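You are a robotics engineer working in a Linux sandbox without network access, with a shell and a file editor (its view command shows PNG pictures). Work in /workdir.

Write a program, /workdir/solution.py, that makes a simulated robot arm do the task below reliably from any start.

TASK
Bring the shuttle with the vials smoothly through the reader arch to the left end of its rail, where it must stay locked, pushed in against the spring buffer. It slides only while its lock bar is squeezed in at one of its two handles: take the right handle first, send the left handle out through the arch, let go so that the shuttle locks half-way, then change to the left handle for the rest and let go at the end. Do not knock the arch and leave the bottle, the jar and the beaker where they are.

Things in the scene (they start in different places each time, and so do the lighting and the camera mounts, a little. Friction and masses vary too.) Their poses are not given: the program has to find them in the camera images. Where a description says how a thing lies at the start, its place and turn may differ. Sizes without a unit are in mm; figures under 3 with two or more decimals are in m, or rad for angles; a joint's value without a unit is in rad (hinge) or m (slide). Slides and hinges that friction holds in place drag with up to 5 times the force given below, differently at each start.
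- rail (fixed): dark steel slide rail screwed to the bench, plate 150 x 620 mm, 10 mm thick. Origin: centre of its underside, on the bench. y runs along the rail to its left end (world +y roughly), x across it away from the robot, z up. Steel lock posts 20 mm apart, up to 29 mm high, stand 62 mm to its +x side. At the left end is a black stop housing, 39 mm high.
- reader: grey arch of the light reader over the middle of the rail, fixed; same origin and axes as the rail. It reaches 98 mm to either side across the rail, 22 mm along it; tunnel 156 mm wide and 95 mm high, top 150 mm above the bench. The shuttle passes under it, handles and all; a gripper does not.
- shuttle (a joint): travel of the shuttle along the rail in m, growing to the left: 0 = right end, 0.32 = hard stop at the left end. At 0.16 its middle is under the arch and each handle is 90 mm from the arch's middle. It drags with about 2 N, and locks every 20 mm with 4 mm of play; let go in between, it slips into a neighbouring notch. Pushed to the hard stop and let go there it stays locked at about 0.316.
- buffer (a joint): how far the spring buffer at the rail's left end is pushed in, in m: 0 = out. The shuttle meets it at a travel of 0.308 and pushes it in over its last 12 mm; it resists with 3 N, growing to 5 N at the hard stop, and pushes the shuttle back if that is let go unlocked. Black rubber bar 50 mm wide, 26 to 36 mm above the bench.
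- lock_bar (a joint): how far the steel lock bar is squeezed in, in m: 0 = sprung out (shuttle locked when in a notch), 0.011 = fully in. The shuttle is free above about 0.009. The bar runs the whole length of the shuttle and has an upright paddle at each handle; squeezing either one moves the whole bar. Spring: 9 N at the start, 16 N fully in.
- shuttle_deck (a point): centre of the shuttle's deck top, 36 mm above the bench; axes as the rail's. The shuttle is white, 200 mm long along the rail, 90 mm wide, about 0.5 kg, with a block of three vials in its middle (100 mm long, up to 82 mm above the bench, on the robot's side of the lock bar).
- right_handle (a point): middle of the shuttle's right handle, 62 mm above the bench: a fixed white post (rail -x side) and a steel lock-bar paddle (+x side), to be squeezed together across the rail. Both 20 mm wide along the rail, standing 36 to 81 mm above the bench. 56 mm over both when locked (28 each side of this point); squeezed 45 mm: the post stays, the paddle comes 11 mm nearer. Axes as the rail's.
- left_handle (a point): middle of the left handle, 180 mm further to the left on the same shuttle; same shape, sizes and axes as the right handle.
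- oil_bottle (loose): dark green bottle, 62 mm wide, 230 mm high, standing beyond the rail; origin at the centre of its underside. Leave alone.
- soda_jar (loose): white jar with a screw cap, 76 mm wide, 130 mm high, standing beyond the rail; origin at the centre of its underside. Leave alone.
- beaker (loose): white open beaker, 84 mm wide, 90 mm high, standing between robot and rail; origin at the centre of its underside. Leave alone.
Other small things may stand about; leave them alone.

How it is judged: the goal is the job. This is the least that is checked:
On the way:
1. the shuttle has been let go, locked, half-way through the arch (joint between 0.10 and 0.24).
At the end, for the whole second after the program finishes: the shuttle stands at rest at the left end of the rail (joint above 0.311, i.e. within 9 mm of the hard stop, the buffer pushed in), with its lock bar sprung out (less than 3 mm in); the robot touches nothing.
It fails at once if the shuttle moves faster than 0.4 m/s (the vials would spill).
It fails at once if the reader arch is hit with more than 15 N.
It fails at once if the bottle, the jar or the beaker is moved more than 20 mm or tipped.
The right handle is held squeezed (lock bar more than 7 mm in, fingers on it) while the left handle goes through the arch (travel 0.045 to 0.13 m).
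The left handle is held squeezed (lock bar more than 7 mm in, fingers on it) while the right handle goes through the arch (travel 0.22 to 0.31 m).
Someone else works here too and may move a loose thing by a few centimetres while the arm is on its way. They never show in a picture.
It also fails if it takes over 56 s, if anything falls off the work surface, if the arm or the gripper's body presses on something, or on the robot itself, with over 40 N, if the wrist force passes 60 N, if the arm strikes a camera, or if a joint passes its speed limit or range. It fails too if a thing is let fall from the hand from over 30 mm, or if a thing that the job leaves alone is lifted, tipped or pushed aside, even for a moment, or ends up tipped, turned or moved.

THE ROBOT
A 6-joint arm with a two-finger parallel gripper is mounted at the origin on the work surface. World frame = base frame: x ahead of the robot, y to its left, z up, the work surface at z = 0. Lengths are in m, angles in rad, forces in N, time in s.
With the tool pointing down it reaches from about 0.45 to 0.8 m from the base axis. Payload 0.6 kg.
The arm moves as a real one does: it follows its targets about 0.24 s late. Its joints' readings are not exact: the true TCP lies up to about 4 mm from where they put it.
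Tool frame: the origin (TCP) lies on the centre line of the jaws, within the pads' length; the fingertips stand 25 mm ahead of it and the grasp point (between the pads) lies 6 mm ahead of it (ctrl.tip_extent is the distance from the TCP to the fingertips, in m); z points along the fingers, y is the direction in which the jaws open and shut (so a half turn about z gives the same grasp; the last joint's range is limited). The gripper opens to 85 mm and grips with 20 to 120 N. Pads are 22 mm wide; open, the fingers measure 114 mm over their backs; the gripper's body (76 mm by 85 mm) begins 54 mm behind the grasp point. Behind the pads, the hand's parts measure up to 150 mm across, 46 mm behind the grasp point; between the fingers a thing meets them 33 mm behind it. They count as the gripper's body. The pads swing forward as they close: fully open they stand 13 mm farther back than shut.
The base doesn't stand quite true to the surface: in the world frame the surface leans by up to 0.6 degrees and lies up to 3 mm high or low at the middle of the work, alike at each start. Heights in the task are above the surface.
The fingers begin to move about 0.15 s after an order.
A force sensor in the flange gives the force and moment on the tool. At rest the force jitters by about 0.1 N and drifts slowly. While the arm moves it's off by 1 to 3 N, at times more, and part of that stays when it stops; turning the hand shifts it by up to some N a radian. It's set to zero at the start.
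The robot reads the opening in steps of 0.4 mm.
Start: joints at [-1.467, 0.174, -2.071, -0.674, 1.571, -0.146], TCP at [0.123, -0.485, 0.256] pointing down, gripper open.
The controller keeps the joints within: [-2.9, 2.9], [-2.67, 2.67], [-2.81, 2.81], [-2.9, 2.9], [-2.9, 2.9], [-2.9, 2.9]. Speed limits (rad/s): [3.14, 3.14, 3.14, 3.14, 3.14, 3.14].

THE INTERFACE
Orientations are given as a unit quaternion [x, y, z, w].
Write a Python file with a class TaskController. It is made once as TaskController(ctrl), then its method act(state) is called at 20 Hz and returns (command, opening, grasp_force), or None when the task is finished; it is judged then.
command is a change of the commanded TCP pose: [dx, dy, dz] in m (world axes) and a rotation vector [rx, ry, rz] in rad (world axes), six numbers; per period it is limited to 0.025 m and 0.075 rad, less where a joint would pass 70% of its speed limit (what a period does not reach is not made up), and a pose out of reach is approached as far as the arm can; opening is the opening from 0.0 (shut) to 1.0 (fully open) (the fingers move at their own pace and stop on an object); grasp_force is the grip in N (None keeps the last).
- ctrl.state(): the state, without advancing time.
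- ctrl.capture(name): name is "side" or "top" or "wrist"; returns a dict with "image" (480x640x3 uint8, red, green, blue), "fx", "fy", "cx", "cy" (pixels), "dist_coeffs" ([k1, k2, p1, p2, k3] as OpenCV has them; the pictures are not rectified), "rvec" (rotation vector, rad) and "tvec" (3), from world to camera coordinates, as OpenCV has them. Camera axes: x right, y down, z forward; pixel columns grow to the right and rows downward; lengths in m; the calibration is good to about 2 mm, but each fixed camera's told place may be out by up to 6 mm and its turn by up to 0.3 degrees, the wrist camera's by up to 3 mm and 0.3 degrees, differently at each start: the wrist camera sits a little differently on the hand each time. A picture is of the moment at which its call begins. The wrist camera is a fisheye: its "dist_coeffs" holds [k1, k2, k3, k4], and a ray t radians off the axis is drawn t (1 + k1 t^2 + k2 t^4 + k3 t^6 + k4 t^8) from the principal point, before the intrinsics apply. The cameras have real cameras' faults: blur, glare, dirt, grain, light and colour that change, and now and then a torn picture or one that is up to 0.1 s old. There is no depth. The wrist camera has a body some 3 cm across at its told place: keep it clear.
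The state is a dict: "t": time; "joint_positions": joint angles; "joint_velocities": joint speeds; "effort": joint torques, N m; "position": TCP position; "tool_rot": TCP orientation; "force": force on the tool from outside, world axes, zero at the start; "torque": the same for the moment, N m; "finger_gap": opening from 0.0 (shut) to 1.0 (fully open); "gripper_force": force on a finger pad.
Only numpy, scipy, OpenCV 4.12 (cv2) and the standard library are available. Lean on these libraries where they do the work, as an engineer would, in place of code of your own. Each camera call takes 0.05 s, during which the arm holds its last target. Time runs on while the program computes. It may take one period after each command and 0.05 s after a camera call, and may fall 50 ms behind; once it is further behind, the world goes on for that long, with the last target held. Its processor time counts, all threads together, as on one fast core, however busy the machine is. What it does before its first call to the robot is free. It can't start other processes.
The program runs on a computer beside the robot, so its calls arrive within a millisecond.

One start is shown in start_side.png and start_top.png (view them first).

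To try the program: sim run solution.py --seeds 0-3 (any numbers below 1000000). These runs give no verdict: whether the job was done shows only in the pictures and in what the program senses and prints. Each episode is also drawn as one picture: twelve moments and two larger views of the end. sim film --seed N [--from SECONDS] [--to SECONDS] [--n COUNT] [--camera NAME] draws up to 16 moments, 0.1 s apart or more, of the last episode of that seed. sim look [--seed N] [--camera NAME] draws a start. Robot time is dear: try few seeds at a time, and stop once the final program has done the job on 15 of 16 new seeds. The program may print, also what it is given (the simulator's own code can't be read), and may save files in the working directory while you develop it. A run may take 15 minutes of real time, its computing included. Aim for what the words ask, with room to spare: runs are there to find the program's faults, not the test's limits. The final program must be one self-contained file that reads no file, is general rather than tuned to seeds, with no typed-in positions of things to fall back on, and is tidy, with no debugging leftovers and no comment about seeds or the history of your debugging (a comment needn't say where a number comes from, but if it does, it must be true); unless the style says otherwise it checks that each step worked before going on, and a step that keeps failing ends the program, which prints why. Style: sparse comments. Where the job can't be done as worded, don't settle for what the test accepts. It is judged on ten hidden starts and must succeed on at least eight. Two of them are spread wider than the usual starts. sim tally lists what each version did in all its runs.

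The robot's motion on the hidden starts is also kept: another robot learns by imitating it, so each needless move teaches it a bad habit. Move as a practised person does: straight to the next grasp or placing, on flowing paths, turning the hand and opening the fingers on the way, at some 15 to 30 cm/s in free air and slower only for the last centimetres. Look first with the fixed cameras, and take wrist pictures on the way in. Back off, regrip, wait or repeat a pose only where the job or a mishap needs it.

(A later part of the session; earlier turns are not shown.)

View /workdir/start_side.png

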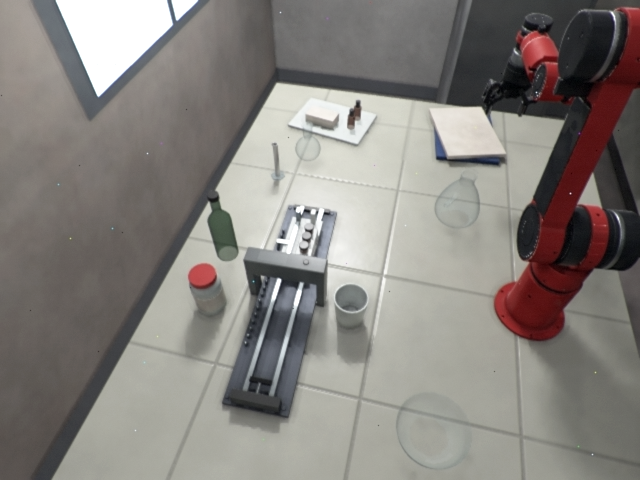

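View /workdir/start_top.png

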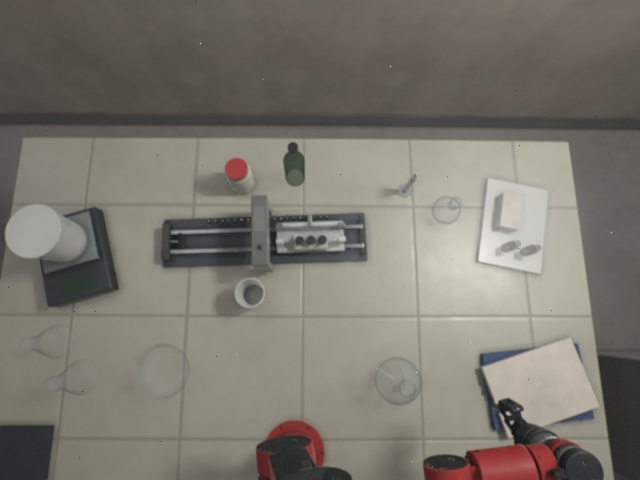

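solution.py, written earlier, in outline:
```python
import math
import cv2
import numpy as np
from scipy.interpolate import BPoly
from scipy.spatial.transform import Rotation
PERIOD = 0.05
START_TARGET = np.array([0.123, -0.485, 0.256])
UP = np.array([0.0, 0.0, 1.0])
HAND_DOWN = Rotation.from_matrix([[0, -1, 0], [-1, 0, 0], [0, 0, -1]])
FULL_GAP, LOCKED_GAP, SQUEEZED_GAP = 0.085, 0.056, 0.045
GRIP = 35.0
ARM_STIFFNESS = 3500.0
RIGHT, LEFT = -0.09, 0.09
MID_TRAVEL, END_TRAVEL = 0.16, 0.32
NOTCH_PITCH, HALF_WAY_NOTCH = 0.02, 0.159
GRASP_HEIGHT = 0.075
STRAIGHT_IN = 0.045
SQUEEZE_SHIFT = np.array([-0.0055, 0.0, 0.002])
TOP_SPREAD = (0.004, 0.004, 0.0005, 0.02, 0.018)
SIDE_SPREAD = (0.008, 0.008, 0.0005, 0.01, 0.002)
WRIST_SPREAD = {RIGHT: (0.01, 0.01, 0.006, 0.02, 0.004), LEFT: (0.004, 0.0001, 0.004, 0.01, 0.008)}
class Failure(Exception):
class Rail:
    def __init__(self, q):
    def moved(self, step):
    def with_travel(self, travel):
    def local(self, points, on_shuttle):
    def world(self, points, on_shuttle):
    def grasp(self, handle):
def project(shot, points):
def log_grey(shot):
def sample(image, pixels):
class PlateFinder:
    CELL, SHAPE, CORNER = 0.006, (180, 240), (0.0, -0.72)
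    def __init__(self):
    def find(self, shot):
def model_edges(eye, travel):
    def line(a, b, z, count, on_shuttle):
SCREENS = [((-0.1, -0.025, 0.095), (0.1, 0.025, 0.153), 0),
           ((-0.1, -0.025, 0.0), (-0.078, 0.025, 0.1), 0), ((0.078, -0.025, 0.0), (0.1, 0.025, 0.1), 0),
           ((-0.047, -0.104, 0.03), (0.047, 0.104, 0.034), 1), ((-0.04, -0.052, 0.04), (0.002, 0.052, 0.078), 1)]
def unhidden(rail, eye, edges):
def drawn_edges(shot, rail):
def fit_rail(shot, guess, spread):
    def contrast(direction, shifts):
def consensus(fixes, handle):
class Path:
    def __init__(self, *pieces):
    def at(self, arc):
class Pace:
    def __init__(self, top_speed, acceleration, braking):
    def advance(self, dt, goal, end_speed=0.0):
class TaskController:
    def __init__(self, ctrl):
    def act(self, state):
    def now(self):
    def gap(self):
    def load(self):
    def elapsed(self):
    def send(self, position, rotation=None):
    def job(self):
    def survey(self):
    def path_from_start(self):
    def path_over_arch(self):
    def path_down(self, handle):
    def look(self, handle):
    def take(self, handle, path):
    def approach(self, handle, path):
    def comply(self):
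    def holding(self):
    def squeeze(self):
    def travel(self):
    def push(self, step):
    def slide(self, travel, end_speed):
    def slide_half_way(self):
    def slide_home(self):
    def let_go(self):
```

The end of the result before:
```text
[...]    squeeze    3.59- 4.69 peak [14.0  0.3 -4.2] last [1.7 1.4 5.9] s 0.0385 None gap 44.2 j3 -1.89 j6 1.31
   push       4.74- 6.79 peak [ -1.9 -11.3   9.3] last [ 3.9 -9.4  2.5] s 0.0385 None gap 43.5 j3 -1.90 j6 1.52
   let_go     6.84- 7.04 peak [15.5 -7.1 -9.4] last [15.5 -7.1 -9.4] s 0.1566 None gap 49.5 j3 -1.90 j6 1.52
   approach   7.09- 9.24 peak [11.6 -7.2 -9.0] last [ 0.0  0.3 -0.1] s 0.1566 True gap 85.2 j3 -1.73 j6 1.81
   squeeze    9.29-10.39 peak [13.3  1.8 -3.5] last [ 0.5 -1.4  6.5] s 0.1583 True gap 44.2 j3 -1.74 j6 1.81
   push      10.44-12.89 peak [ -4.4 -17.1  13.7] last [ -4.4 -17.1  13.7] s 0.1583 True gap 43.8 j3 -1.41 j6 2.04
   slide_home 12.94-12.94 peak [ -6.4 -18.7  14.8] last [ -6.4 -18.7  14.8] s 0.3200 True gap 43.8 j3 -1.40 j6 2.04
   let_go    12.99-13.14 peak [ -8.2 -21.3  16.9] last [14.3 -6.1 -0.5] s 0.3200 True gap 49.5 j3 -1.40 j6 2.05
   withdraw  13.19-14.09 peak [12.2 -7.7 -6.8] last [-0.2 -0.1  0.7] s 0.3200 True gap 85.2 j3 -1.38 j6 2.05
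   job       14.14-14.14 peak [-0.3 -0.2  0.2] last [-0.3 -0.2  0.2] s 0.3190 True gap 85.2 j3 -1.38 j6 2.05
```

```bash
cd /workdir; cat > k.py <<'E'
import numpy as np,pickle,glob
from scipy.optimize import least_squares
from scipy.spatial.transform import Rotation as R
L=[l for f in glob.glob('d/r_*') for l in pickle.load(open(f,'rb'))[0][::3]]+[l for f in glob.glob('d/p1_*') for l in pickle.load(open(f,'rb'))[0][::3]]
q=np.array([l['joint_positions'] for l in L]);p=np.array([l['position'] for l in L]);z=R.from_quat([l['tool_rot'] for l in L]).apply([0,0,1])
def loc(v): return np.c_[v[:,0]*np.cos(q[:,0])+v[:,1]*np.sin(q[:,0]),-v[:,0]*np.sin(q[:,0])+v[:,1]*np.cos(q[:,0]),v[:,2]]
P,Z=loc(p),loc(z)
a2=q[:,1];a3=q[:,1]-q[:,2];a4=a3+q[:,3]
c=lambda a:np.c_[np.sin(a),0*a,np.cos(a)]
e=lambda a:np.c_[np.cos(a),0*a,-np.sin(a)]
A=np.stack([np.tile(v,(len(q),1)) for v in np.eye(3)]+[c(a2),e(a2),c(a3),e(a3),c(a4),e(a4),Z],-1).reshape(-1,10)
x,*_=np.linalg.lstsq(A,P.ravel(),rcond=None);print(x.round(4),abs(A@x-P.ravel()).max(),a4.mean())
for j3 in(-2.81,-2.75,-2.68,-2.5,-1,-.7,-.5,-.3,0):
    d=abs(x[3]+x[5]*np.exp(1j*j3));dz=.075+x[9]-x[2]
    print(j3,np.hypot(np.sqrt(d*d-dz*dz)+x[7]+x[0],x[1]))
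E
python3 k.py
for s in $(seq 100 147); do sim look --seed $s --camera top; done > l.txt
cat > k2.py <<'E'
from solution import *
import pickle,glob
F=PlateFinder();c=pickle.load(open(sorted(glob.glob('d/p0_*'))[0],'rb'))['top'];o=[]
for s,l in enumerate(open('l.txt')):
    c['image']=cv2.imread(l.split()[-1])[...,::-1].copy();g=F.find(c)
    r=[np.hypot(*g.with_travel(t).grasp(h)[:2]) for t,h in((0,RIGHT),(.16,RIGHT),(.16,LEFT),(.32,LEFT))]
    print(100+s,g.q[[0,1,3]].round(2),np.round([min(r),max(r)],2))
E
python3 k2.py
```

View /workdir/pics/film_12_4.png

```text
[-0.      0.0724  0.2916  0.3564  0.      0.2867  0.      0.2091  0.
  0.2075] 7.771561172376096e-16 1.5689425727630384
-2.81 0.3429637570183606
-2.75 0.3587712263562859
-2.68 0.37785257463070654
-2.5 0.4283625075324892
-1 0.7777225163816438
-0.7 0.8167825547696475
-0.5 0.8354734811587228
-0.3 0.8480446031489756
0 0.8551547879650617
100 [ 0.65  0.02 -0.17] [0.64 0.75]
101 [ 0.5  -0.15 -0.42] [0.52 0.61]
102 [ 0.57 -0.07 -0.03] [0.57 0.65]
103 [ 0.61  0.16 -0.1 ] [0.59 0.76]
104 [ 0.6   0.04 -0.35] [0.55 0.74]
105 [0.64 0.08 0.17] [0.65 0.7 ]
106 [ 0.56 -0.06  0.59] [0.44 0.75]
107 [ 0.68  0.07 -0.1 ] [0.68 0.78]
108 [0.54 0.08 0.56] [0.5  0.69]
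109 [0.48 0.1  0.31] [0.49 0.57]
110 [0.51 0.1  0.66] [0.46 0.67]
111 [ 0.64 -0.09 -0.28] [0.64 0.72]
112 [0.53 0.1  0.56] [0.51 0.68]
113 [ 0.56  0.01 -0.03] [0.57 0.63]
114 [ 0.58 -0.14  0.1 ] [0.57 0.72]
115 [ 0.63 -0.08  0.03] [0.63 0.72]
116 [ 0.56 -0.03 -0.38] [0.54 0.69]
117 [ 0.67  0.06 -0.14] [0.66 0.77]
118 [ 0.62 -0.05  0.1 ] [0.62 0.71]
119 [ 0.64 -0.12  0.07] [0.63 0.75]
120 [ 0.64 -0.11 -0.21] [0.66 0.71]
121 [ 0.58  0.02 -0.17] [0.57 0.68]
122 [ 0.49 -0.03  0.  ] [0.5  0.57]
123 [ 0.5  -0.02  0.  ] [0.5  0.57]
124 [ 0.68 -0.1  -0.31] [0.68 0.77]
125 [ 0.65 -0.1  -0.35] [0.65 0.75]
126 [ 0.56 -0.09 -0.42] [0.55 0.68]
127 [0.57 0.05 0.14] [0.57 0.64]
128 [ 0.62  0.03 -0.1 ] [0.62 0.71]
129 [ 0.59 -0.09  0.24] [0.55 0.73]
130 [ 0.61 -0.15 -0.24] [0.64 0.68]
131 [ 0.68  0.   -0.03] [0.68 0.73]
132 [0.47 0.05 0.17] [0.47 0.55]
133 [ 0.63  0.03 -0.03] [0.63 0.7 ]
134 [0.65 0.15 0.24] [0.67 0.71]
135 [0.5  0.01 0.35] [0.48 0.62]
136 [ 0.61 -0.09  0.1 ] [0.6  0.72]
137 [ 0.56  0.09 -0.1 ] [0.55 0.68]
138 [ 0.46 -0.02  0.42] [0.41 0.62]
139 [ 0.47 -0.02 -0.14] [0.47 0.56]
140 [0.52 0.13 0.45] [0.52 0.63]
141 [ 0.59 -0.01 -0.14] [0.58 0.67]
142 [ 0.58 -0.01  0.63] [0.47 0.75]
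143 [ 0.67  0.   -0.14] [0.66 0.74]
144 [0.48 0.1  0.14] [0.49 0.56]
145 [ 0.5   0.   -0.59] [0.42 0.68]
146 [0.43 0.   0.42] [0.4  0.58]
147 [0.67 0.05 0.  ] [0.67 0.74]
```

```text
The path /workdir/pics/film_12_4.png does not exist. Please provide a valid path.
```

```bash
cd /workdir; cp $(ls -t pics/film_*_4.png | head -1) m.png
cat solution.py > inj.py; cat >> inj.py <<'E'
_B=TaskController
class TaskController(_B):
    n=0;m=0
    def squeeze(s):
        ok=yield from super().squeeze()
        s.n+=1;print('squeeze',s.n,ok,round(s.now,1))
        return ok and s.n>1
    def slide_home(s):
        s.m+=1
        if s.m==1:
            yield from s.slide(0.304,0.0)
            for _ in range(6): yield from s.push(0.0)
            s.rail=s.rail.with_travel(0.32)
        else: yield from super().slide_home()
    def stays_home(s):
        r=super().stays_home();print('home',r,s.rail.travel,s.bar_followed);return r
E
sim run inj.py --seeds 12; cat solution.py
```

View /workdir/m.png

```text
seed 12: ran (22.6 s)
  peaks (forces smoothed over 0.04 s; joint_speed as a share of its limit): {'wrist_N': 21.84, 'joint_speed': 0.29}
  printed:
    squeeze 1 True 4.4
    squeeze 2 True 7.8
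    squeeze 3 True 13.2
    home False 0.30224640352948995 False
    squeeze 4 True 18.6
    home True 0.31960239750106234 True
    Done: the shuttle stands at 0.320 m.
seed 12 drawn, picture: /workdir/pics/film_19_12.png
1 run
"""Slide the vial shuttle through the reader arch to the left end of its rail, changing handles half-way."""
import math

import cv2
import numpy as np
from scipy.interpolate import BPoly
from scipy.spatial.transform import Rotation

PERIOD = 0.05
START_TARGET = np.array([0.123, -0.485, 0.256])
UP = np.array([0.0, 0.0, 1.0])
HAND_DOWN = Rotation.from_matrix([[0, -1, 0], [-1, 0, 0], [0, 0, -1]])
FULL_GAP, LOCKED_GAP, SQUEEZED_GAP = 0.085, 0.056, 0.045
GRIP = 35.0
ARM_STIFFNESS = 3500.0

RIGHT, LEFT = -0.09, 0.09
MID_TRAVEL, END_TRAVEL = 0.16, 0.32
NOTCH_PITCH, HALF_WAY_NOTCH = 0.02, 0.159
GRASP_HEIGHT = 0.075
STRAIGHT_IN = 0.045
# While the paddle gives way, the handle's middle shifts towards the post and the pads swing forward.
SQUEEZE_SHIFT = np.array([-0.0055, 0.0, 0.002])

# Uncertainty of (x, y, z, yaw, travel) before each kind of picture.
TOP_SPREAD = (0.004, 0.004, 0.0005, 0.02, 0.018)
SIDE_SPREAD = (0.008, 0.008, 0.0005, 0.01, 0.002)
WRIST_SPREAD = {RIGHT: (0.01, 0.01, 0.006, 0.02, 0.004), LEFT: (0.004, 0.0001, 0.004, 0.01, 0.008)}


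class Failure(Exception):
    pass


class Rail:
    """Pose of the rail and travel of the shuttle: q = (x, y, z, yaw, travel)."""

    def __init__(self, q):
        self.q = np.array(q, float)
        self.origin, self.yaw, self.travel = self.q[:3], self.q[3], self.q[4]
        self.turn = Rotation.from_rotvec(UP * self.yaw)
        self.axes = self.turn.as_matrix()

    def moved(self, step):
        return Rail(self.q + np.r_[self.axes @ step[:3], step[3:]])

    def with_travel(self, travel):
        return Rail(np.r_[self.q[:4], travel])

    def local(self, points, on_shuttle):
        return points + np.multiply.outer(on_shuttle, [0.0, self.travel - MID_TRAVEL, 0.0])

    def world(self, points, on_shuttle):
        return self.local(points, on_shuttle) @ self.axes.T + self.origin

    def grasp(self, handle):
        return self.world(np.array([0.0, handle, GRASP_HEIGHT]), 1.0)


def project(shot, points):
    matrix = np.array([[shot["fx"], 0, shot["cx"]], [0, shot["fy"], shot["cy"]], [0, 0, 1]])
    rvec, tvec, dist = (np.array(shot[key], float) for key in ("rvec", "tvec", "dist_coeffs"))
    lens = cv2.fisheye if len(dist) == 4 else cv2
    points = np.ascontiguousarray(points, float).reshape(-1, 1, 3)
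    return lens.projectPoints(points, rvec, tvec, matrix, dist)[0].reshape(-1, 2)


def log_grey(shot):
    grey = cv2.cvtColor(shot["image"], cv2.COLOR_RGB2GRAY).astype(np.float32)
    return cv2.GaussianBlur(np.log(grey + 30), (0, 0), 1.0)


def sample(image, pixels):
    return cv2.remap(image, pixels.astype(np.float32), None, cv2.INTER_LINEAR, borderMode=cv2.BORDER_REPLICATE)


class PlateFinder:
    """Searches a bird's-eye view of the bench for the rail's dark outline."""
    CELL, SHAPE, CORNER = 0.006, (180, 240), (0.0, -0.72)

    def __init__(self):
        u, v = np.meshgrid(*(np.fft.fftfreq(n, 1 / n) * self.CELL for n in self.SHAPE), indexing="ij")
        self.spectra = []
        for yaw in np.radians(np.arange(-76, 77, 2)):
            across, along = u * np.cos(yaw) + v * np.sin(yaw), v * np.cos(yaw) - u * np.sin(yaw)
            outside = np.maximum(abs(across) - 0.075, abs(along) - 0.31)
            band = (abs(outside) < 0.02) & (abs(along) > 0.05)
            bright, dark = band & (outside > 0), band & (outside <= 0)
            self.spectra.append((yaw, cv2.dft((bright / bright.sum() - dark / dark.sum()).astype(np.float32))))

    def find(self, shot):
        rows, cols = self.SHAPE
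        knots = np.mgrid[2:rows:5, 2:cols:5].transpose(1, 2, 0) * self.CELL + self.CORNER
        pixels = project(shot, np.insert(knots, 2, 0.01, axis=2)).reshape(knots.shape)
        spectrum = cv2.dft(sample(log_grey(shot), cv2.resize(pixels, (cols, rows))))
        peaks = []
        for yaw, kernel in self.spectra:
            response = cv2.idft(cv2.mulSpectrums(spectrum, kernel, 0, conjB=True))
            _, score, _, (col, row) = cv2.minMaxLoc(response)
            peaks.append((score, row, col, yaw))
        _, row, col, yaw = max(peaks)
        return Rail([*(np.array([row, col]) * self.CELL + self.CORNER), 0.0, yaw, 0.03])


def model_edges(eye, travel):
    """Rows of (point, direction, on shuttle); seen from above, each edge has its dark side on the left."""
    rows = []

    def line(a, b, z, count, on_shuttle):
        points = np.linspace([*a, z], [*b, z], count)
        heading = (points[-1] - points[0]) / np.linalg.norm(points[-1] - points[0])
        rows.append(np.c_[points, np.tile([*heading, on_shuttle], (count, 1))])

    for side in (-1, 1):
        # A side face turned towards the camera puts the outline at its lower edge.
        line((side * 0.075, -side * 0.3), (side * 0.075, side * 0.3), 0.01 * (side * eye[0] < 0.075), 80, 0)
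        line((side * 0.07, side * 0.31), (-side * 0.07, side * 0.31), 0.01 * (side * eye[1] < 0.31), 24, 0)
        line((side * 0.035, side * 0.26), (side * 0.035, -side * 0.26), 0.028, 40, 0)
        line((side * 0.0235, -side * 0.26), (side * 0.0235, side * 0.26), 0.028, 40, 0)
        line((side * 0.045, side * 0.097), (side * 0.045, -side * 0.097), 0.036, 30, 1)
        end_z = 0.036 if side * (eye[1] - travel + MID_TRAVEL) < 0.1 else 0.027
        line((-side * 0.043, side * 0.1), (side * 0.043, side * 0.1), end_z, 30, 1)
    angles = np.linspace(0, 2 * np.pi, 16, endpoint=False)
    for cap_y in (-0.033, 0.0, 0.033):
        rows.append([[-0.019 + 0.0127 * np.cos(a), cap_y + 0.0127 * np.sin(a), 0.081, -np.sin(a), np.cos(a), 0, 1]
                     for a in angles])
    return np.vstack(rows)


# Boxes that can hide an edge: low corner, high corner, on shuttle.
SCREENS = [((-0.1, -0.025, 0.095), (0.1, 0.025, 0.153), 0),
           ((-0.1, -0.025, 0.0), (-0.078, 0.025, 0.1), 0), ((0.078, -0.025, 0.0), (0.1, 0.025, 0.1), 0),
           ((-0.047, -0.104, 0.03), (0.047, 0.104, 0.034), 1), ((-0.04, -0.052, 0.04), (0.002, 0.052, 0.078), 1)]
SCREENS += [((x - 0.009, y - 0.012, 0.04), (x + 0.009, y + 0.012, 0.083), 1)
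            for x in (-0.021, 0.022) for y in (RIGHT, LEFT)]


def unhidden(rail, eye, edges):
    points = rail.local(edges[:, :3], edges[:, 6])
    rays = eye - points + 1e-9
    clear = np.ones(len(edges), bool)
    for low, high, on_shuttle in SCREENS:
        hits = (rail.local(np.array([low, high]), np.full(2, on_shuttle))[:, None] - points) / rays
        enter, leave = hits.min(0).max(1), hits.max(0).min(1)
        deck_itself = (edges[:, 6] == 1) & (high[2] < 0.036)
        clear &= (enter > leave) | (leave < 0) | (enter > 1) | deck_itself
    return clear


def drawn_edges(shot, rail):
    """Pixels and normals of the visible edge points, and their motion per unit step of the pose."""
    eye = rail.axes.T @ (-Rotation.from_rotvec(shot["rvec"]).inv().apply(shot["tvec"]) - rail.origin)
    edges = model_edges(eye, rail.travel)
    col, row = project(shot, rail.world(edges[:, :3], edges[:, 6])).T
    keep = (abs(col - 320) < 312) & (abs(row - 240) < 232) & unhidden(rail, eye, edges)
    if len(shot["dist_coeffs"]) == 4:
        keep &= (row < 295) | ((abs(col - 268) < 100) & (row < 385))  # clear of the open fingers
    if keep.sum() < 60:
        return None
    points, heading, riding = edges[keep, :3], edges[keep, 3:6], edges[keep, 6]
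    sets = [rail.world(points, riding), rail.world(points + 1e-4 * heading, riding)]
    sets += [rail.moved(step).world(points, riding) for step in 1e-4 * np.eye(5)]
    pixels, *nudged = project(shot, np.array(sets)).reshape(7, -1, 2)
    tangent, *motion = (np.array(nudged) - pixels) / 1e-4
    normal = tangent[:, ::-1] * [-1, 1] / np.linalg.norm(tangent, axis=1, keepdims=True)
    return pixels, normal, np.stack(motion, -1), riding == 1


def fit_rail(shot, guess, spread):
    """Fits the model's edges to a picture, `spread` being the guess's uncertainty. None if it does not match."""
    drawn = drawn_edges(shot, guess)
    if drawn is None:
        return None
    pixels, normal, motion, riding = drawn
    motion = motion * spread
    slopes = np.einsum("ik,ikj->ij", normal, motion)
    grey = log_grey(shot)
    gradient = cv2.merge([cv2.Sobel(grey, cv2.CV_32F, 1 - k, k, scale=1 / 8) for k in (0, 1)])
    step = np.zeros(5)

    def contrast(direction, shifts):
        probes = (pixels + motion @ step)[:, None] + direction[:, None] * shifts[:, None]
        return np.einsum("ijk,ik->ij", sample(gradient, probes), normal)

    shifts = np.linspace(-2.5, 2.5, 51)
    for axis, counted in ((0, slice(None)), (1, ~riding), (4, riding)):
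        score = contrast(motion[:, :, axis], shifts).clip(-0.08, 0.08)[counted].sum(0)
        step[axis] = shifts[score.argmax()]

    for reach in (5.0, 2.5):
        offsets = np.arange(-reach, reach + 0.1, 0.25)
        profile = contrast(normal, offsets)
        found, strong = slopes @ step + offsets[profile.argmax(1)], profile.max(1) > 0.02
        for _ in range(6):  # Cauchy-weighted edges, plain quadratic prior
            weighted = slopes.T * strong / (1 + (slopes @ step - found) ** 2)
            step = np.linalg.solve(weighted @ slopes + np.eye(5), weighted @ found)

    matched = strong & (abs(slopes @ step - found) < 1.5)
    crosswise = riding & (abs(slopes[:, 4]) / spread[4] > abs(slopes[:, 0]) / spread[0])
    if matched.mean() < 0.45 or matched[crosswise].sum() < max(8, 0.3 * crosswise.sum()):
        return None
    return guess.moved(step * spread)


def consensus(fixes, handle):
    """Mean of the latest fixes that agree; a late or torn picture stands out from the rest."""
    fixes = fixes[-6:]
    if len(fixes) < 3:
        return None
    points = np.array([fix.grasp(handle) for fix in fixes])
    agree = np.linalg.norm(points - np.median(points, 0), axis=1) < 0.003
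    if agree.sum() < 3:
        return None
    return Rail(np.array([fix.q for fix in fixes])[agree].mean(0))


class Path:
    """Bezier pieces laid end to end, addressed by arc length."""

    def __init__(self, *pieces):
        u = np.linspace(0, 1, 80)
        self.points = np.vstack([BPoly(np.array(piece)[:, None], [0, 1])(u) for piece in pieces])
        self.arc = np.r_[0, np.linalg.norm(np.diff(self.points, axis=0), axis=1).cumsum()]
        self.length = self.arc[-1]

    def at(self, arc):
        return np.array([np.interp(arc, self.arc, column) for column in self.points.T])


class Pace:
    """Progress along a path with limited speed, acceleration and braking."""

    def __init__(self, top_speed, acceleration, braking):
        self.top_speed, self.acceleration, self.braking = top_speed, acceleration, braking
        self.done = self.speed = 0.0

    def advance(self, dt, goal, end_speed=0.0):
        allowed = np.sqrt(end_speed ** 2 + 2 * self.braking * max(goal - self.done - self.speed * dt / 2, 1e-4))
        self.speed = min(self.top_speed, self.speed + self.acceleration * dt, allowed)
        self.done = min(self.done + self.speed * dt, max(goal, self.done))


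class TaskController:
    def __init__(self, ctrl):
        self.finder = PlateFinder()
        self.ctrl = ctrl
        self.opening = 1.0
        self.script = self.job()

    def act(self, state):
        self.state = state
        try:
            return next(self.script, None)
        except Failure as failure:
            print(f"Stopped at {state['t']:.1f} s: {failure}")
            return None

    @property
    def now(self):
        return self.ctrl.state()["t"]

    @property
    def gap(self):
        return self.state["finger_gap"] * FULL_GAP

    @property
    def load(self):
        """Force on the hand in the rail's axes."""
        return self.track.T @ (self.state["force"] - self.force_zero)

    def elapsed(self):
        return np.clip(self.now - self.sent_at, PERIOD, 2 * PERIOD)

    def send(self, position, rotation=None):
        move = position - self.target
        move *= min(1.0, 0.0245 / (np.linalg.norm(move) + 1e-12))
        turn = np.zeros(3) if rotation is None else (rotation * self.rotation.inv()).as_rotvec()
        turn *= min(1.0, 0.06 / (np.linalg.norm(turn) + 1e-12))
        self.target = self.target + move
        self.rotation = Rotation.from_rotvec(turn) * self.rotation
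        self.sent_at = self.now
        return np.r_[move, turn], self.opening, GRIP

    def job(self):
        jaws = Rotation.from_quat(self.state["tool_rot"]).apply([0, 1, 0])
        self.target = START_TARGET.copy()
        self.rotation = Rotation.from_rotvec(UP * np.arctan2(-jaws[1], -jaws[0])) * HAND_DOWN
        self.force_zero = np.zeros(3)
        self.survey()
        self.sent_at = self.now

        yield from self.take(RIGHT, self.path_from_start())
        yield from self.slide_half_way()
        yield from self.let_go()
        path = self.path_over_arch()
        for _ in range(3):
            yield from self.take(LEFT, path)
            yield from self.slide_home()
            yield from self.let_go()
            yield from self.withdraw()
            if self.stays_home() and self.locked():
                print(f"Done: the shuttle stands at {self.rail.travel:.3f} m.")
                return
            path = self.path_down(LEFT)
        raise Failure("the shuttle does not stay at the left end")

    def survey(self):
        for _ in range(4):
            top, side = self.ctrl.capture("top"), self.ctrl.capture("side")
            self.rail = fit_rail(top, self.finder.find(top), TOP_SPREAD)
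            if self.rail:
                second = fit_rail(side, self.rail, SIDE_SPREAD) or self.rail
                self.rail = Rail((self.rail.q + second.q) / 2).with_travel(self.rail.travel)
                self.track = self.rail.axes
                return
        raise Failure("the fixed cameras do not find the rail and the shuttle")

    def path_from_start(self):
        goal = self.rail.grasp(RIGHT)
        entry = goal + STRAIGHT_IN * UP
        lead = self.target + 0.5 * (goal - self.target) * [1, 1, 0]
        return Path([self.target, lead, goal + 0.18 * UP, entry], [entry, goal])

    def path_over_arch(self):
        goal = self.rail.grasp(LEFT)
        leave, entry = self.target + STRAIGHT_IN * UP, goal + STRAIGHT_IN * UP
        return Path([self.target, leave], [leave, leave + 0.115 * UP, entry + 0.115 * UP, entry], [entry, goal])

    def path_down(self, handle):
        goal = self.rail.grasp(handle)
        entry = goal + STRAIGHT_IN * UP
        return Path([self.target, entry], [entry, goal])

    def look(self, handle):
        return fit_rail(self.ctrl.capture("wrist"), self.rail, WRIST_SPREAD[handle])

    def take(self, handle, path):
        for _ in range(3):
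            yield from self.approach(handle, path)
            if handle == LEFT and self.rail.travel < 0.24 and not self.locked():
                raise Failure("the shuttle did not lock half-way")
            if (yield from self.squeeze()):
                return
            yield from self.let_go()
            yield from self.withdraw()
            path = self.path_down(handle)
        raise Failure("the lock bar cannot be squeezed in")

    def approach(self, handle, path):
        """Follows the path to a handle, steering its end by wrist pictures taken on the way."""
        pace = Pace(0.27, 0.7, 0.25)
        first_rotation, planned = self.rotation, path.at(path.length)
        fixes, seen, correction = [], None, np.zeros(3)
        pictures, last_picture = 0, -1.0
        while pace.done < path.length:
            offset = self.state["position"] - planned
            in_view = np.linalg.norm(offset[:2]) < (0.14 if handle == RIGHT else 0.09)
            if in_view and (offset[2] > 0.04 or not seen) and self.now - last_picture > 0.14:
                pictures, last_picture = pictures + 1, self.now
                fix = self.look(handle)
                fixes += [fix] if fix else []
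                seen = consensus(fixes, handle) or seen
                if not seen and pictures > 25:
                    raise Failure("the wrist camera does not find the handle")
                if seen and abs(seen.travel - MID_TRAVEL + handle) < 0.075:
                    raise Failure("the handle stands too near the arch to be gripped")
            dt = self.elapsed()
            pace.advance(dt, path.length if seen else path.length - STRAIGHT_IN)
            best = seen or self.rail
            correction += (best.grasp(handle) - planned - correction) * min(1.0, dt / 0.15)
            share = np.sin(np.pi / 2 * min(1.0, pace.done / (0.7 * path.length))) ** 2
            turn = (best.turn * HAND_DOWN * first_rotation.inv()).as_rotvec()
            yield self.send(path.at(pace.done) + correction, Rotation.from_rotvec(share * turn) * first_rotation)
        self.rail = seen

    def comply(self):
        """A small step across the rail and up or down that eases the load on the handle."""
        load = self.load
        excess = load - load.clip(-2.0, 2.0)
        return self.track @ (excess * [1.0e-5, 0.0, 0.5e-5]).clip(-4e-4, 4e-4)

    def holding(self):
        return abs(self.gap - SQUEEZED_GAP + 0.001) < 0.0025 and self.state["gripper_force"] > 0.5 * GRIP

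    def squeeze(self):
        """Closes the fingers and moves the hand in step with them, so that the fixed post is not pushed."""
        self.force_zero = self.state["force"].copy()
        gap, shifted = 0.063, 0.0
        for _ in range(50):
            gap -= 0.001
            self.opening = max(gap, 0.035) / FULL_GAP
            # The arm answers later than the fingers, so its share runs ahead.
            share = np.clip((LOCKED_GAP - gap + 0.0025) / (LOCKED_GAP - SQUEEZED_GAP), 0, 1)
            yield self.send(self.target + self.track @ SQUEEZE_SHIFT * (share - shifted) + self.comply())
            shifted = share
            if self.holding() and np.linalg.norm(self.load) < 20:
                self.held_at = self.state["position"].copy()
                return True
        return False

    def travel(self):
        return self.rail.travel + self.track[:, 1] @ (self.state["position"] - self.held_at)

    def push(self, step):
        """One step along the rail with the handle held."""
        if not self.holding() or np.linalg.norm(self.load) > 42:
            reason = "the shuttle jams" if self.holding() else "the grip on the handle is lost"
            self.opening = 1.0
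            for _ in range(10):
                yield self.send(self.state["position"])
            raise Failure(reason)
        yield self.send(self.target + self.track[:, 1] * step + self.comply())

    def slide(self, travel, end_speed):
        """Slides the shuttle to a travel, allowing for the arm's give under the drag, which it returns."""
        pace, distance = Pace(0.15, 0.25, 0.2), travel - self.rail.travel
        resistance, drag = [], 0.0
        while pace.done < distance + drag / ARM_STIFFNESS:
            before = pace.done
            pace.advance(PERIOD, distance + drag / ARM_STIFFNESS, end_speed)
            yield from self.push(pace.done - before)
            if self.rail.travel + 0.005 < self.travel() < END_TRAVEL - 0.016:
                resistance.append(-self.load[1])
                drag = np.median(resistance[-20:])
        return drag

    def slide_half_way(self):
        yield from self.slide(HALF_WAY_NOTCH, 0.0)
        for waited in range(30):
            short = HALF_WAY_NOTCH - self.travel()
            if waited >= 4 and abs(short) < 0.0025:
                self.rail = self.rail.with_travel(self.travel())
                return
            yield from self.push(np.clip(short, -0.0004, 0.0004) if waited >= 6 else 0.0)
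        raise Failure("the shuttle does not reach the half-way notch")

    def slide_home(self):
        """Slides into the buffer and creeps on until the hard stop is felt."""
        creep = 0.009
        drag = yield from self.slide(END_TRAVEL - 0.002, creep)
        trail = []
        while len(trail) < 60:
            trail.append(self.travel())
            stalled = len(trail) > 3 and trail[-1] - trail[-4] < 0.4 * creep * 3 * PERIOD
            if stalled and -self.load[1] > drag + 7.5 and trail[-1] > END_TRAVEL - 0.008:
                # The stop fixes where the rail lies along its own axis.
                self.rail = self.rail.moved(np.array([0, trail[-1] - END_TRAVEL, 0, 0, 0])).with_travel(END_TRAVEL)
                self.opening = 1.0
                yield self.send(self.target - self.track[:, 1] * creep * 0.2)
                return
            yield from self.push(creep * PERIOD)
        raise Failure("the hard stop is not felt")

    def let_go(self):
        self.opening = 1.0
        for _ in range(30):
            yield self.send(self.target)
            if self.gap > LOCKED_GAP:
                self.bar_followed = self.state["gripper_force"] > 2.0
                return
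        raise Failure("the fingers do not open")

    def locked(self):
        """The paddle was felt following the opening finger, or the shuttle is seen to stand in a notch."""
        return self.bar_followed or abs(math.remainder(self.rail.travel, NOTCH_PITCH)) < 0.006

    def withdraw(self):
        pace, start, height = Pace(0.2, 0.7, 0.5), self.target, 0.075
        while pace.done < height:
            pace.advance(PERIOD, height)
            yield self.send(start + pace.done * UP)
        for _ in range(4):
            yield self.send(self.target)

    def stays_home(self):
        fixes = []
        for _ in range(8):
            fix = self.look(LEFT)
            fixes += [fix] if fix else []
            if fix and (fix.travel > 0.311 or len(fixes) == 3):
                self.rail = fix
                return fix.travel > 0.311
        raise Failure("the wrist camera does not show whether the shuttle stayed at the end")
```

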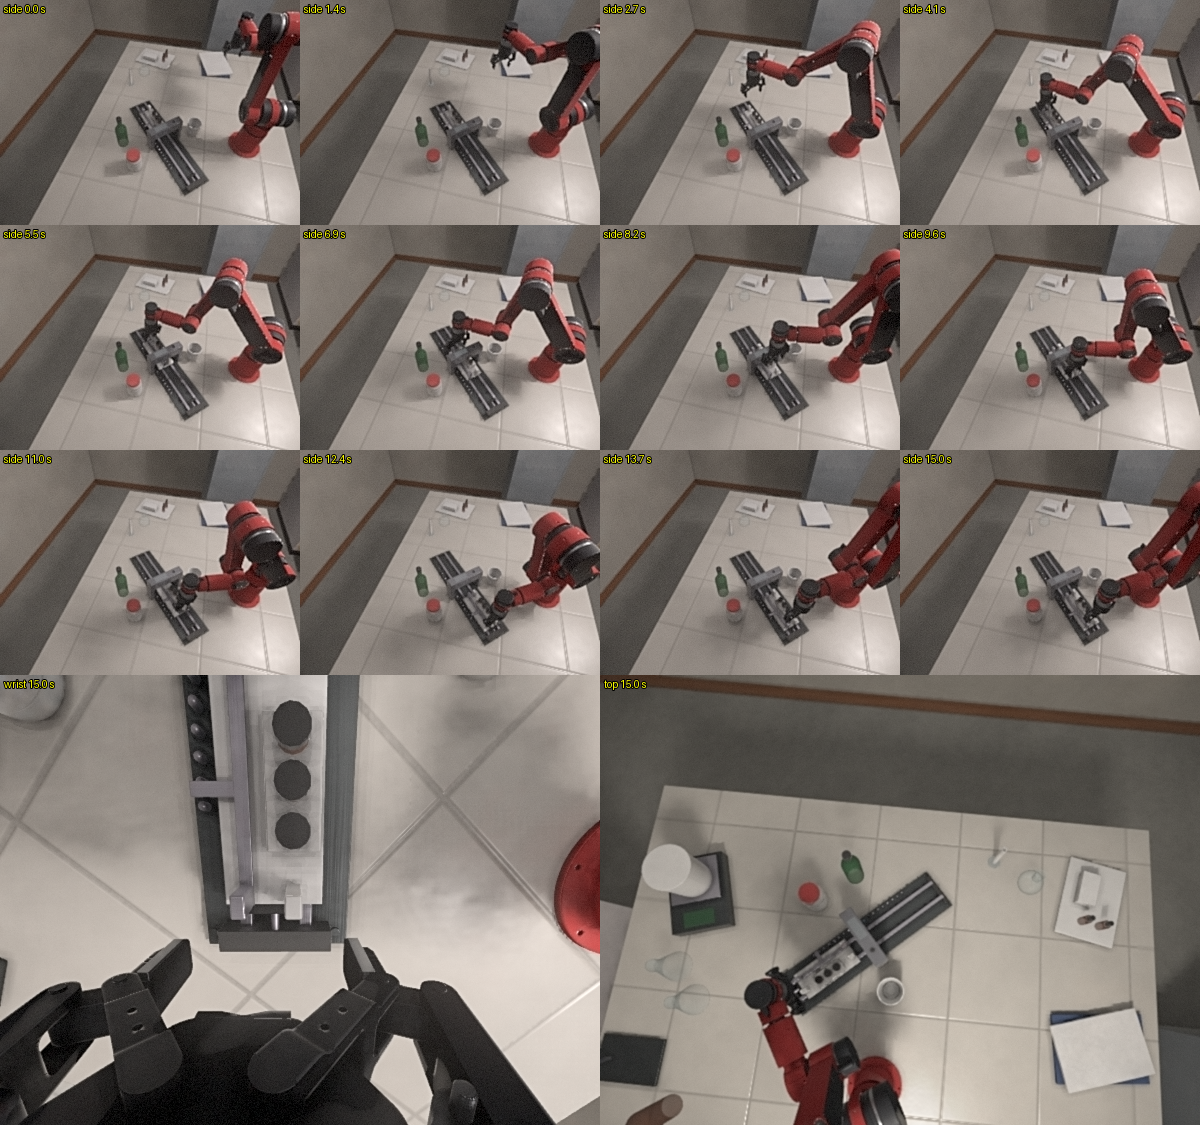

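```bash
cd /workdir; python3 - <<'E'
s=open('solution.py').read()
def r(a,b):
    global s
    assert a in s,a
    s=s.replace(a,b)
r("0.256])\n","0.256])  # the arm's commanded TCP at the start\n")
r("ARM_STIFFNESS = 3500.0\n","ARM_STIFFNESS = 3500.0  # N/m along the rail, roughly\n")
r("RIGHT, LEFT = -0.09, 0.09\n","RIGHT, LEFT = -0.09, 0.09  # the handles, from the shuttle's middle\n")
r("class Failure(Exception):\n    pass",'class Failure(Exception):\n    """A step that cannot be completed."""')
r('''    """Rows of (point, direction, on shuttle); seen from above, each edge has its dark side on the left."""''',
'''    """Edges of the plate, guide rods, deck and vial caps as rows of (point, direction, on shuttle).

    Seen from above, each edge has its dark side on the left.
    """''')
r('''        self.opening = 1.0
        self.script''','''        self.opening = 1.0
        self.force_zero = np.zeros(3)
        self.bar_followed = False
        self.script''')
r('''        self.force_zero = np.zeros(3)
        self.survey()''','''        self.survey()''')
r('''class TaskController:
''','''class TaskController:
    """Runs the job as a generator that yields one command per period."""

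''')
r('''            pace.advance(dt, path.length if seen''','''            # The fingers only go down around a handle that the wrist camera has confirmed.
            pace.advance(dt, path.length if seen''')
open('solution.py','w').write(s)
E
sim run solution.py --seeds 145-146; sim run solution.py --seeds 106;  sim run solution.py --seeds 124
```

```text
seed 145: ran (14.19 s, 0.09 s of it while the program computed)
  peaks (forces smoothed over 0.04 s; joint_speed as a share of its limit): {'wrist_N': 32.91, 'joint_speed': 0.48}
  printed:
    Done: the shuttle stands at 0.319 m.
seed 146: ran (14.87 s, 0.07 s of it while the program computed)
  peaks (forces smoothed over 0.04 s; joint_speed as a share of its limit): {'wrist_N': 23.92, 'joint_speed': 0.32}
  printed:
    Done: the shuttle stands at 0.319 m.
seed 145 drawn, picture: /workdir/pics/film_21_145.png
seed 146 drawn, picture: /workdir/pics/film_21_146.png
2 run
seed 106: ran (15.2 s)
  peaks (forces smoothed over 0.04 s; joint_speed as a share of its limit): {'wrist_N': 20.01, 'joint_speed': 0.23}
  printed:
    Done: the shuttle stands at 0.319 m.
seed 106 drawn, picture: /workdir/pics/film_22_106.png
1 run
seed 124: ran (14.65 s)
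  peaks (forces smoothed over 0.04 s; joint_speed as a share of its limit): {'wrist_N': 23.75, 'joint_speed': 0.35}
  printed:
    Done: the shuttle stands at 0.316 m.
seed 124 drawn, picture: /workdir/pics/film_23_124.png
1 run
```

```bash
cd /workdir; sim run solution.py --seeds 500-507 > f1.txt; sim run solution.py --seeds 508-515 > f2.txt; cat f1.txt f2.txt | grep -v -e drawn -e printed | sed 's/peaks (.*limit)://'; sim tally
python3 - <<'E'
import cv2,numpy as np
F=[l.split()[-1] for f in('f1.txt','f2.txt') for l in open(f) if 'drawn' in l]
I=[cv2.imread(f) for f in F];print(len(I))
W=[i[675:1000,100:450] for i in I]
cv2.imwrite('m.png',np.vstack([np.hstack(W[k:k+4]) for k in range(0,len(W),4)]))
S=[cv2.resize(np.hstack([i[40:225,50:270],i[490:675,950:1170]]),None,fx=1.1,fy=1.1) for i in I]
cv2.imwrite('m2.png',np.vstack([np.hstack(S[k:k+4]) for k in range(0,len(S),4)]))
E
```

View /workdir/m.png

View /workdir/m2.png

```text
seed 500: ran (14.85 s)
   {'wrist_N': 26.13, 'joint_speed': 0.39}
    Done: the shuttle stands at 0.316 m.
seed 501: ran (15.15 s)
   {'wrist_N': 26.37, 'joint_speed': 0.31}
    Done: the shuttle stands at 0.319 m.
seed 502: ran (14.95 s)
   {'wrist_N': 18.89, 'joint_speed': 0.23}
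    Done: the shuttle stands at 0.316 m.
seed 503: ran (14.3 s)
   {'wrist_N': 25.83, 'joint_speed': 0.33}
    Done: the shuttle stands at 0.316 m.
seed 504: ran (15.15 s)
   {'wrist_N': 28.8, 'joint_speed': 0.31}
    Done: the shuttle stands at 0.319 m.
seed 505: ran (15.8 s)
   {'wrist_N': 20.2, 'joint_speed': 0.2}
    Done: the shuttle stands at 0.319 m.
seed 506: ran (14.5 s)
   {'wrist_N': 32.51, 'joint_speed': 0.38}
    Done: the shuttle stands at 0.319 m.
seed 507: ran (15.6 s)
   {'wrist_N': 19.58, 'joint_speed': 0.26}
    Done: the shuttle stands at 0.319 m.
8 run
seed 508: ran (15.35 s)
   {'wrist_N': 26.02, 'joint_speed': 0.35}
    Done: the shuttle stands at 0.319 m.
seed 509: ran (14.7 s)
   {'wrist_N': 22.18, 'joint_speed': 0.21}
    Done: the shuttle stands at 0.319 m.
seed 510: ran (14.4 s)
   {'wrist_N': 33.46, 'joint_speed': 0.38}
    Done: the shuttle stands at 0.320 m.
seed 511: ran (14.32 s, 0.07 s of it while the program computed)
   {'wrist_N': 29.32, 'joint_speed': 0.39}
    Done: the shuttle stands at 0.319 m.
seed 512: ran (15.35 s)
   {'wrist_N': 19.26, 'joint_speed': 0.18}
    Done: the shuttle stands at 0.319 m.
seed 513: ran (15.35 s)
   {'wrist_N': 19.44, 'joint_speed': 0.26}
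    Done: the shuttle stands at 0.319 m.
seed 514: ran (15.35 s)
   {'wrist_N': 32.34, 'joint_speed': 0.38}
    Done: the shuttle stands at 0.319 m.
seed 515: ran (14.85 s)
   {'wrist_N': 18.2, 'joint_speed': 0.29}
    Done: the shuttle stands at 0.316 m.
8 run
version 1, probe0.py: 4 runs, on seeds 0-3; peak wrist force 0 N, highest fall 0 mm, largest shift of a thing to be left alone 0 mm
version 2, probe1.py: 2 runs, on seeds 1-2; peak wrist force 1 N, highest fall 0 mm, largest shift of a thing to be left alone 0 mm
version 3, dev.py: 2 runs, on seeds 1-2; peak wrist force 60 N, highest fall 0 mm, largest shift of a thing to be left alone 0 mm
version 4, dev.py: 2 runs, on seeds 0-1; peak wrist force 32 N, highest fall 0 mm, largest shift of a thing to be left alone 0 mm
version 5, dev.py: 8 runs, on seeds 4-11; peak wrist force 30 N, highest fall 0 mm, largest shift of a thing to be left alone 0 mm
version 6, inj.py: 1 runs, on seeds 12; peak wrist force 22 N, highest fall 0 mm, largest shift of a thing to be left alone 0 mm
version 7, solution.py as it stands: 20 runs, on seeds 106,124,145-146,500-515; peak wrist force 34 N, highest fall 0 mm, largest shift of a thing to be left alone 0 mm
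16
```

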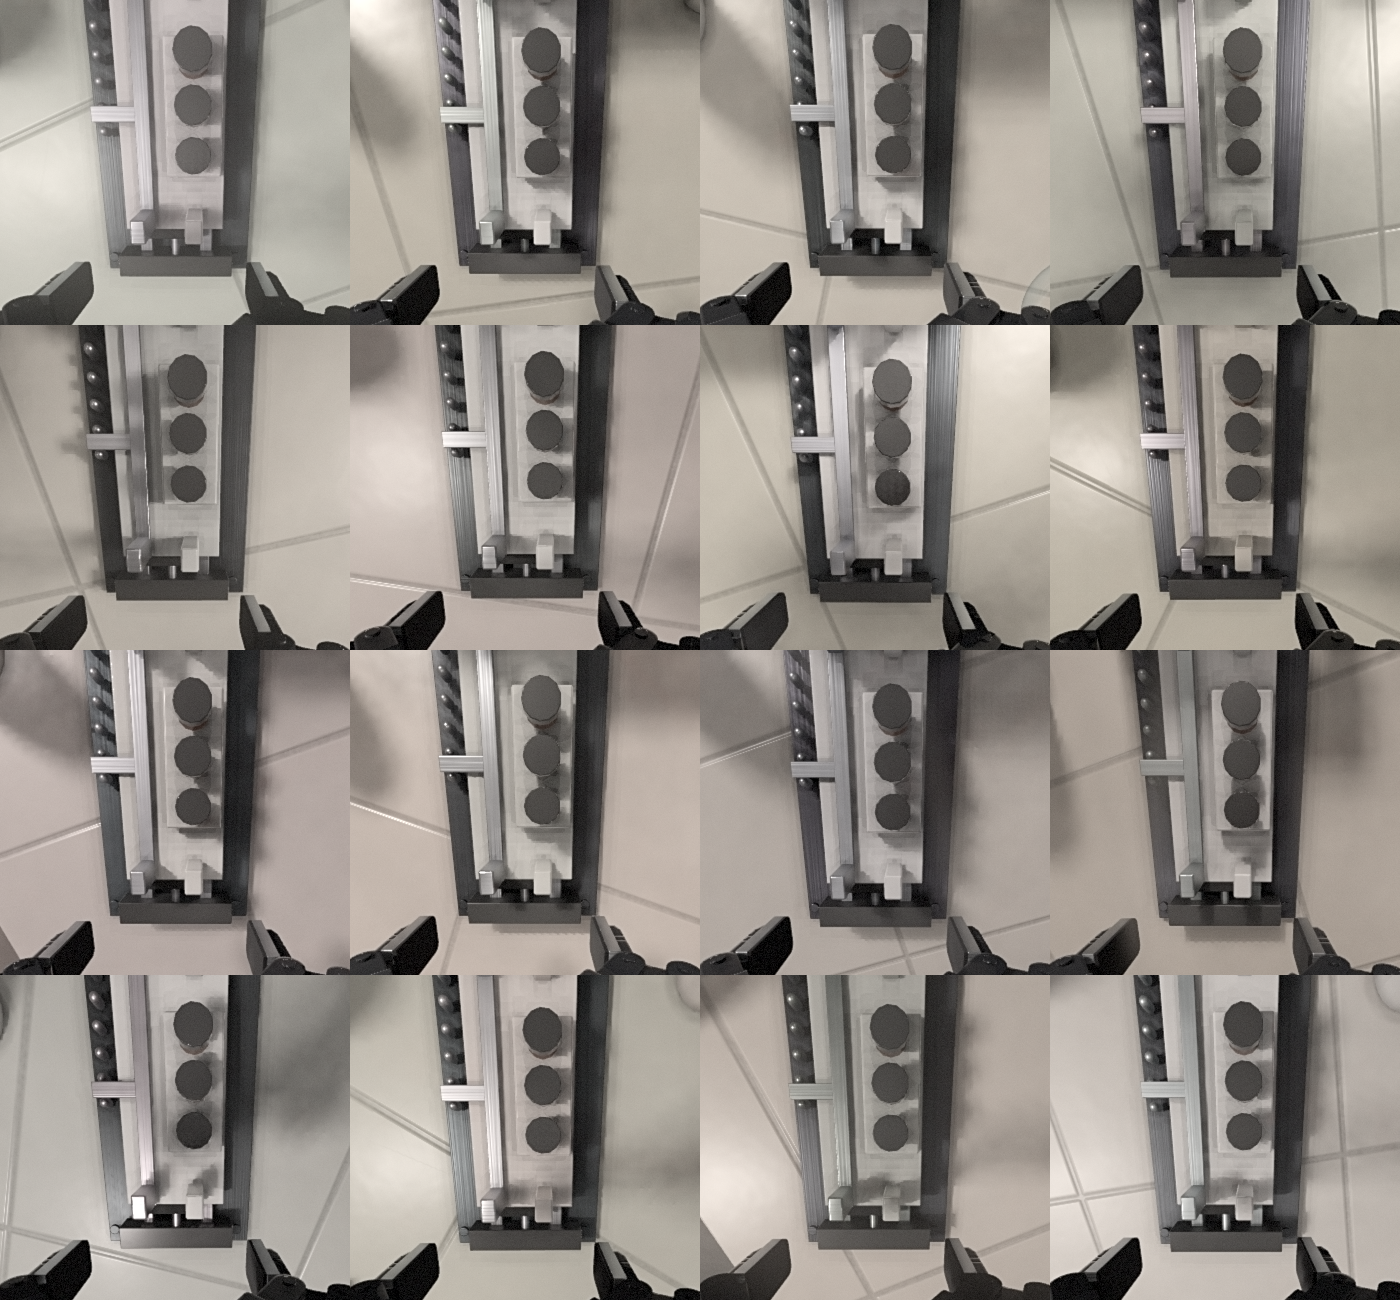

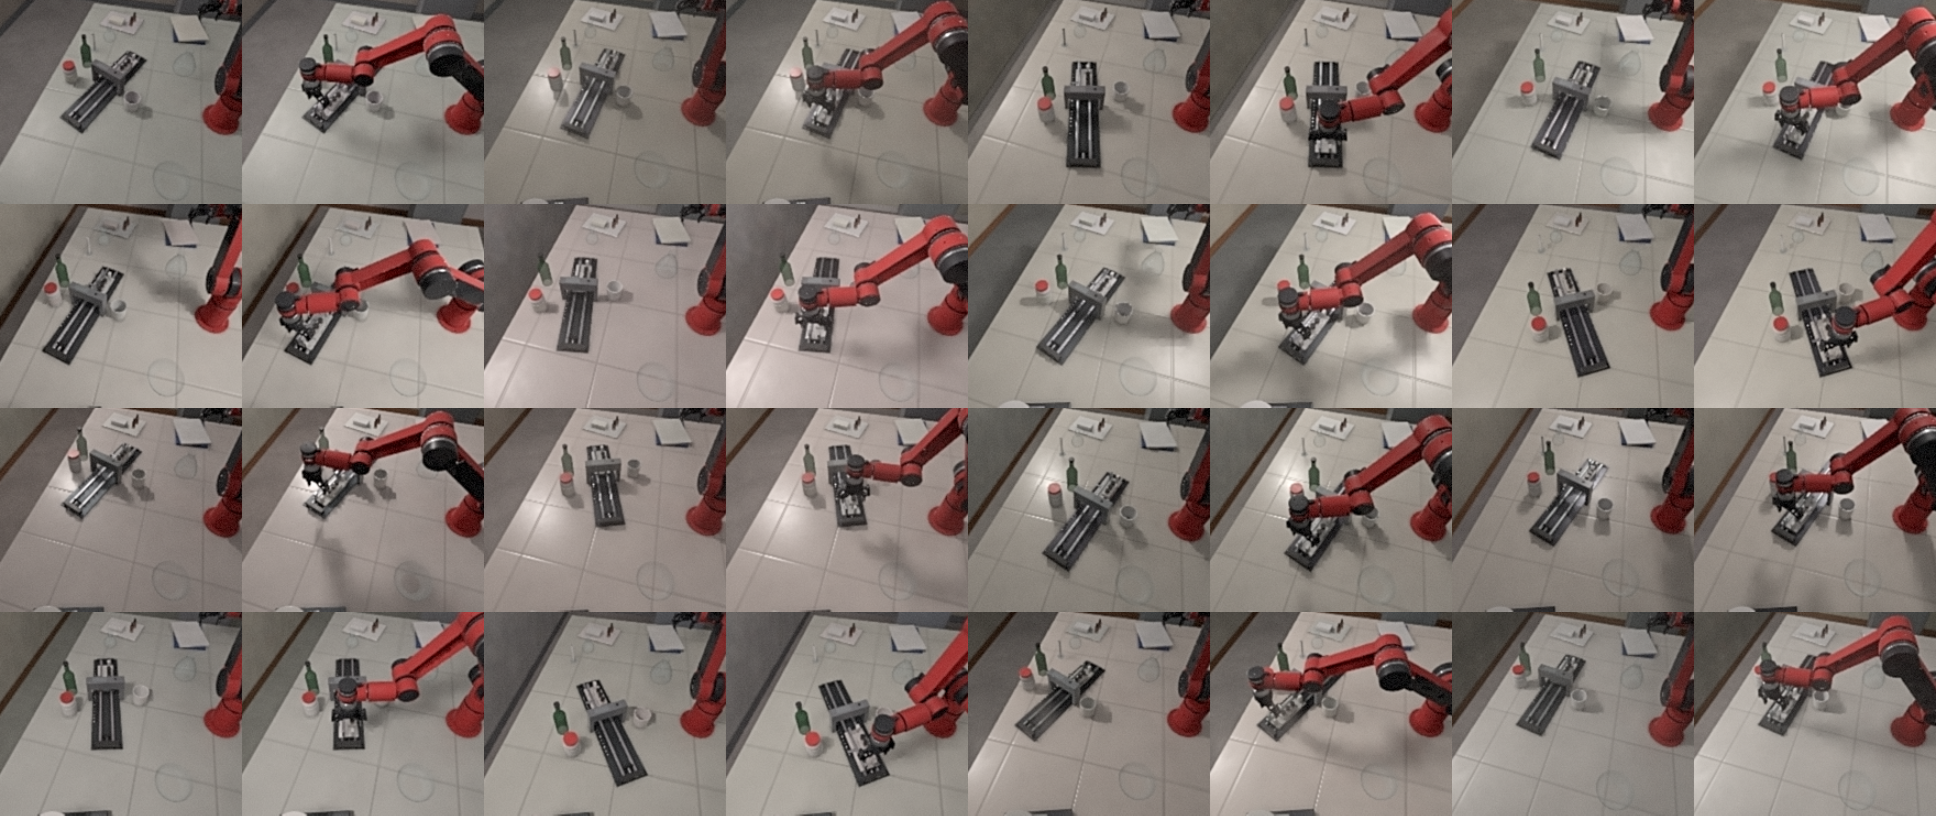

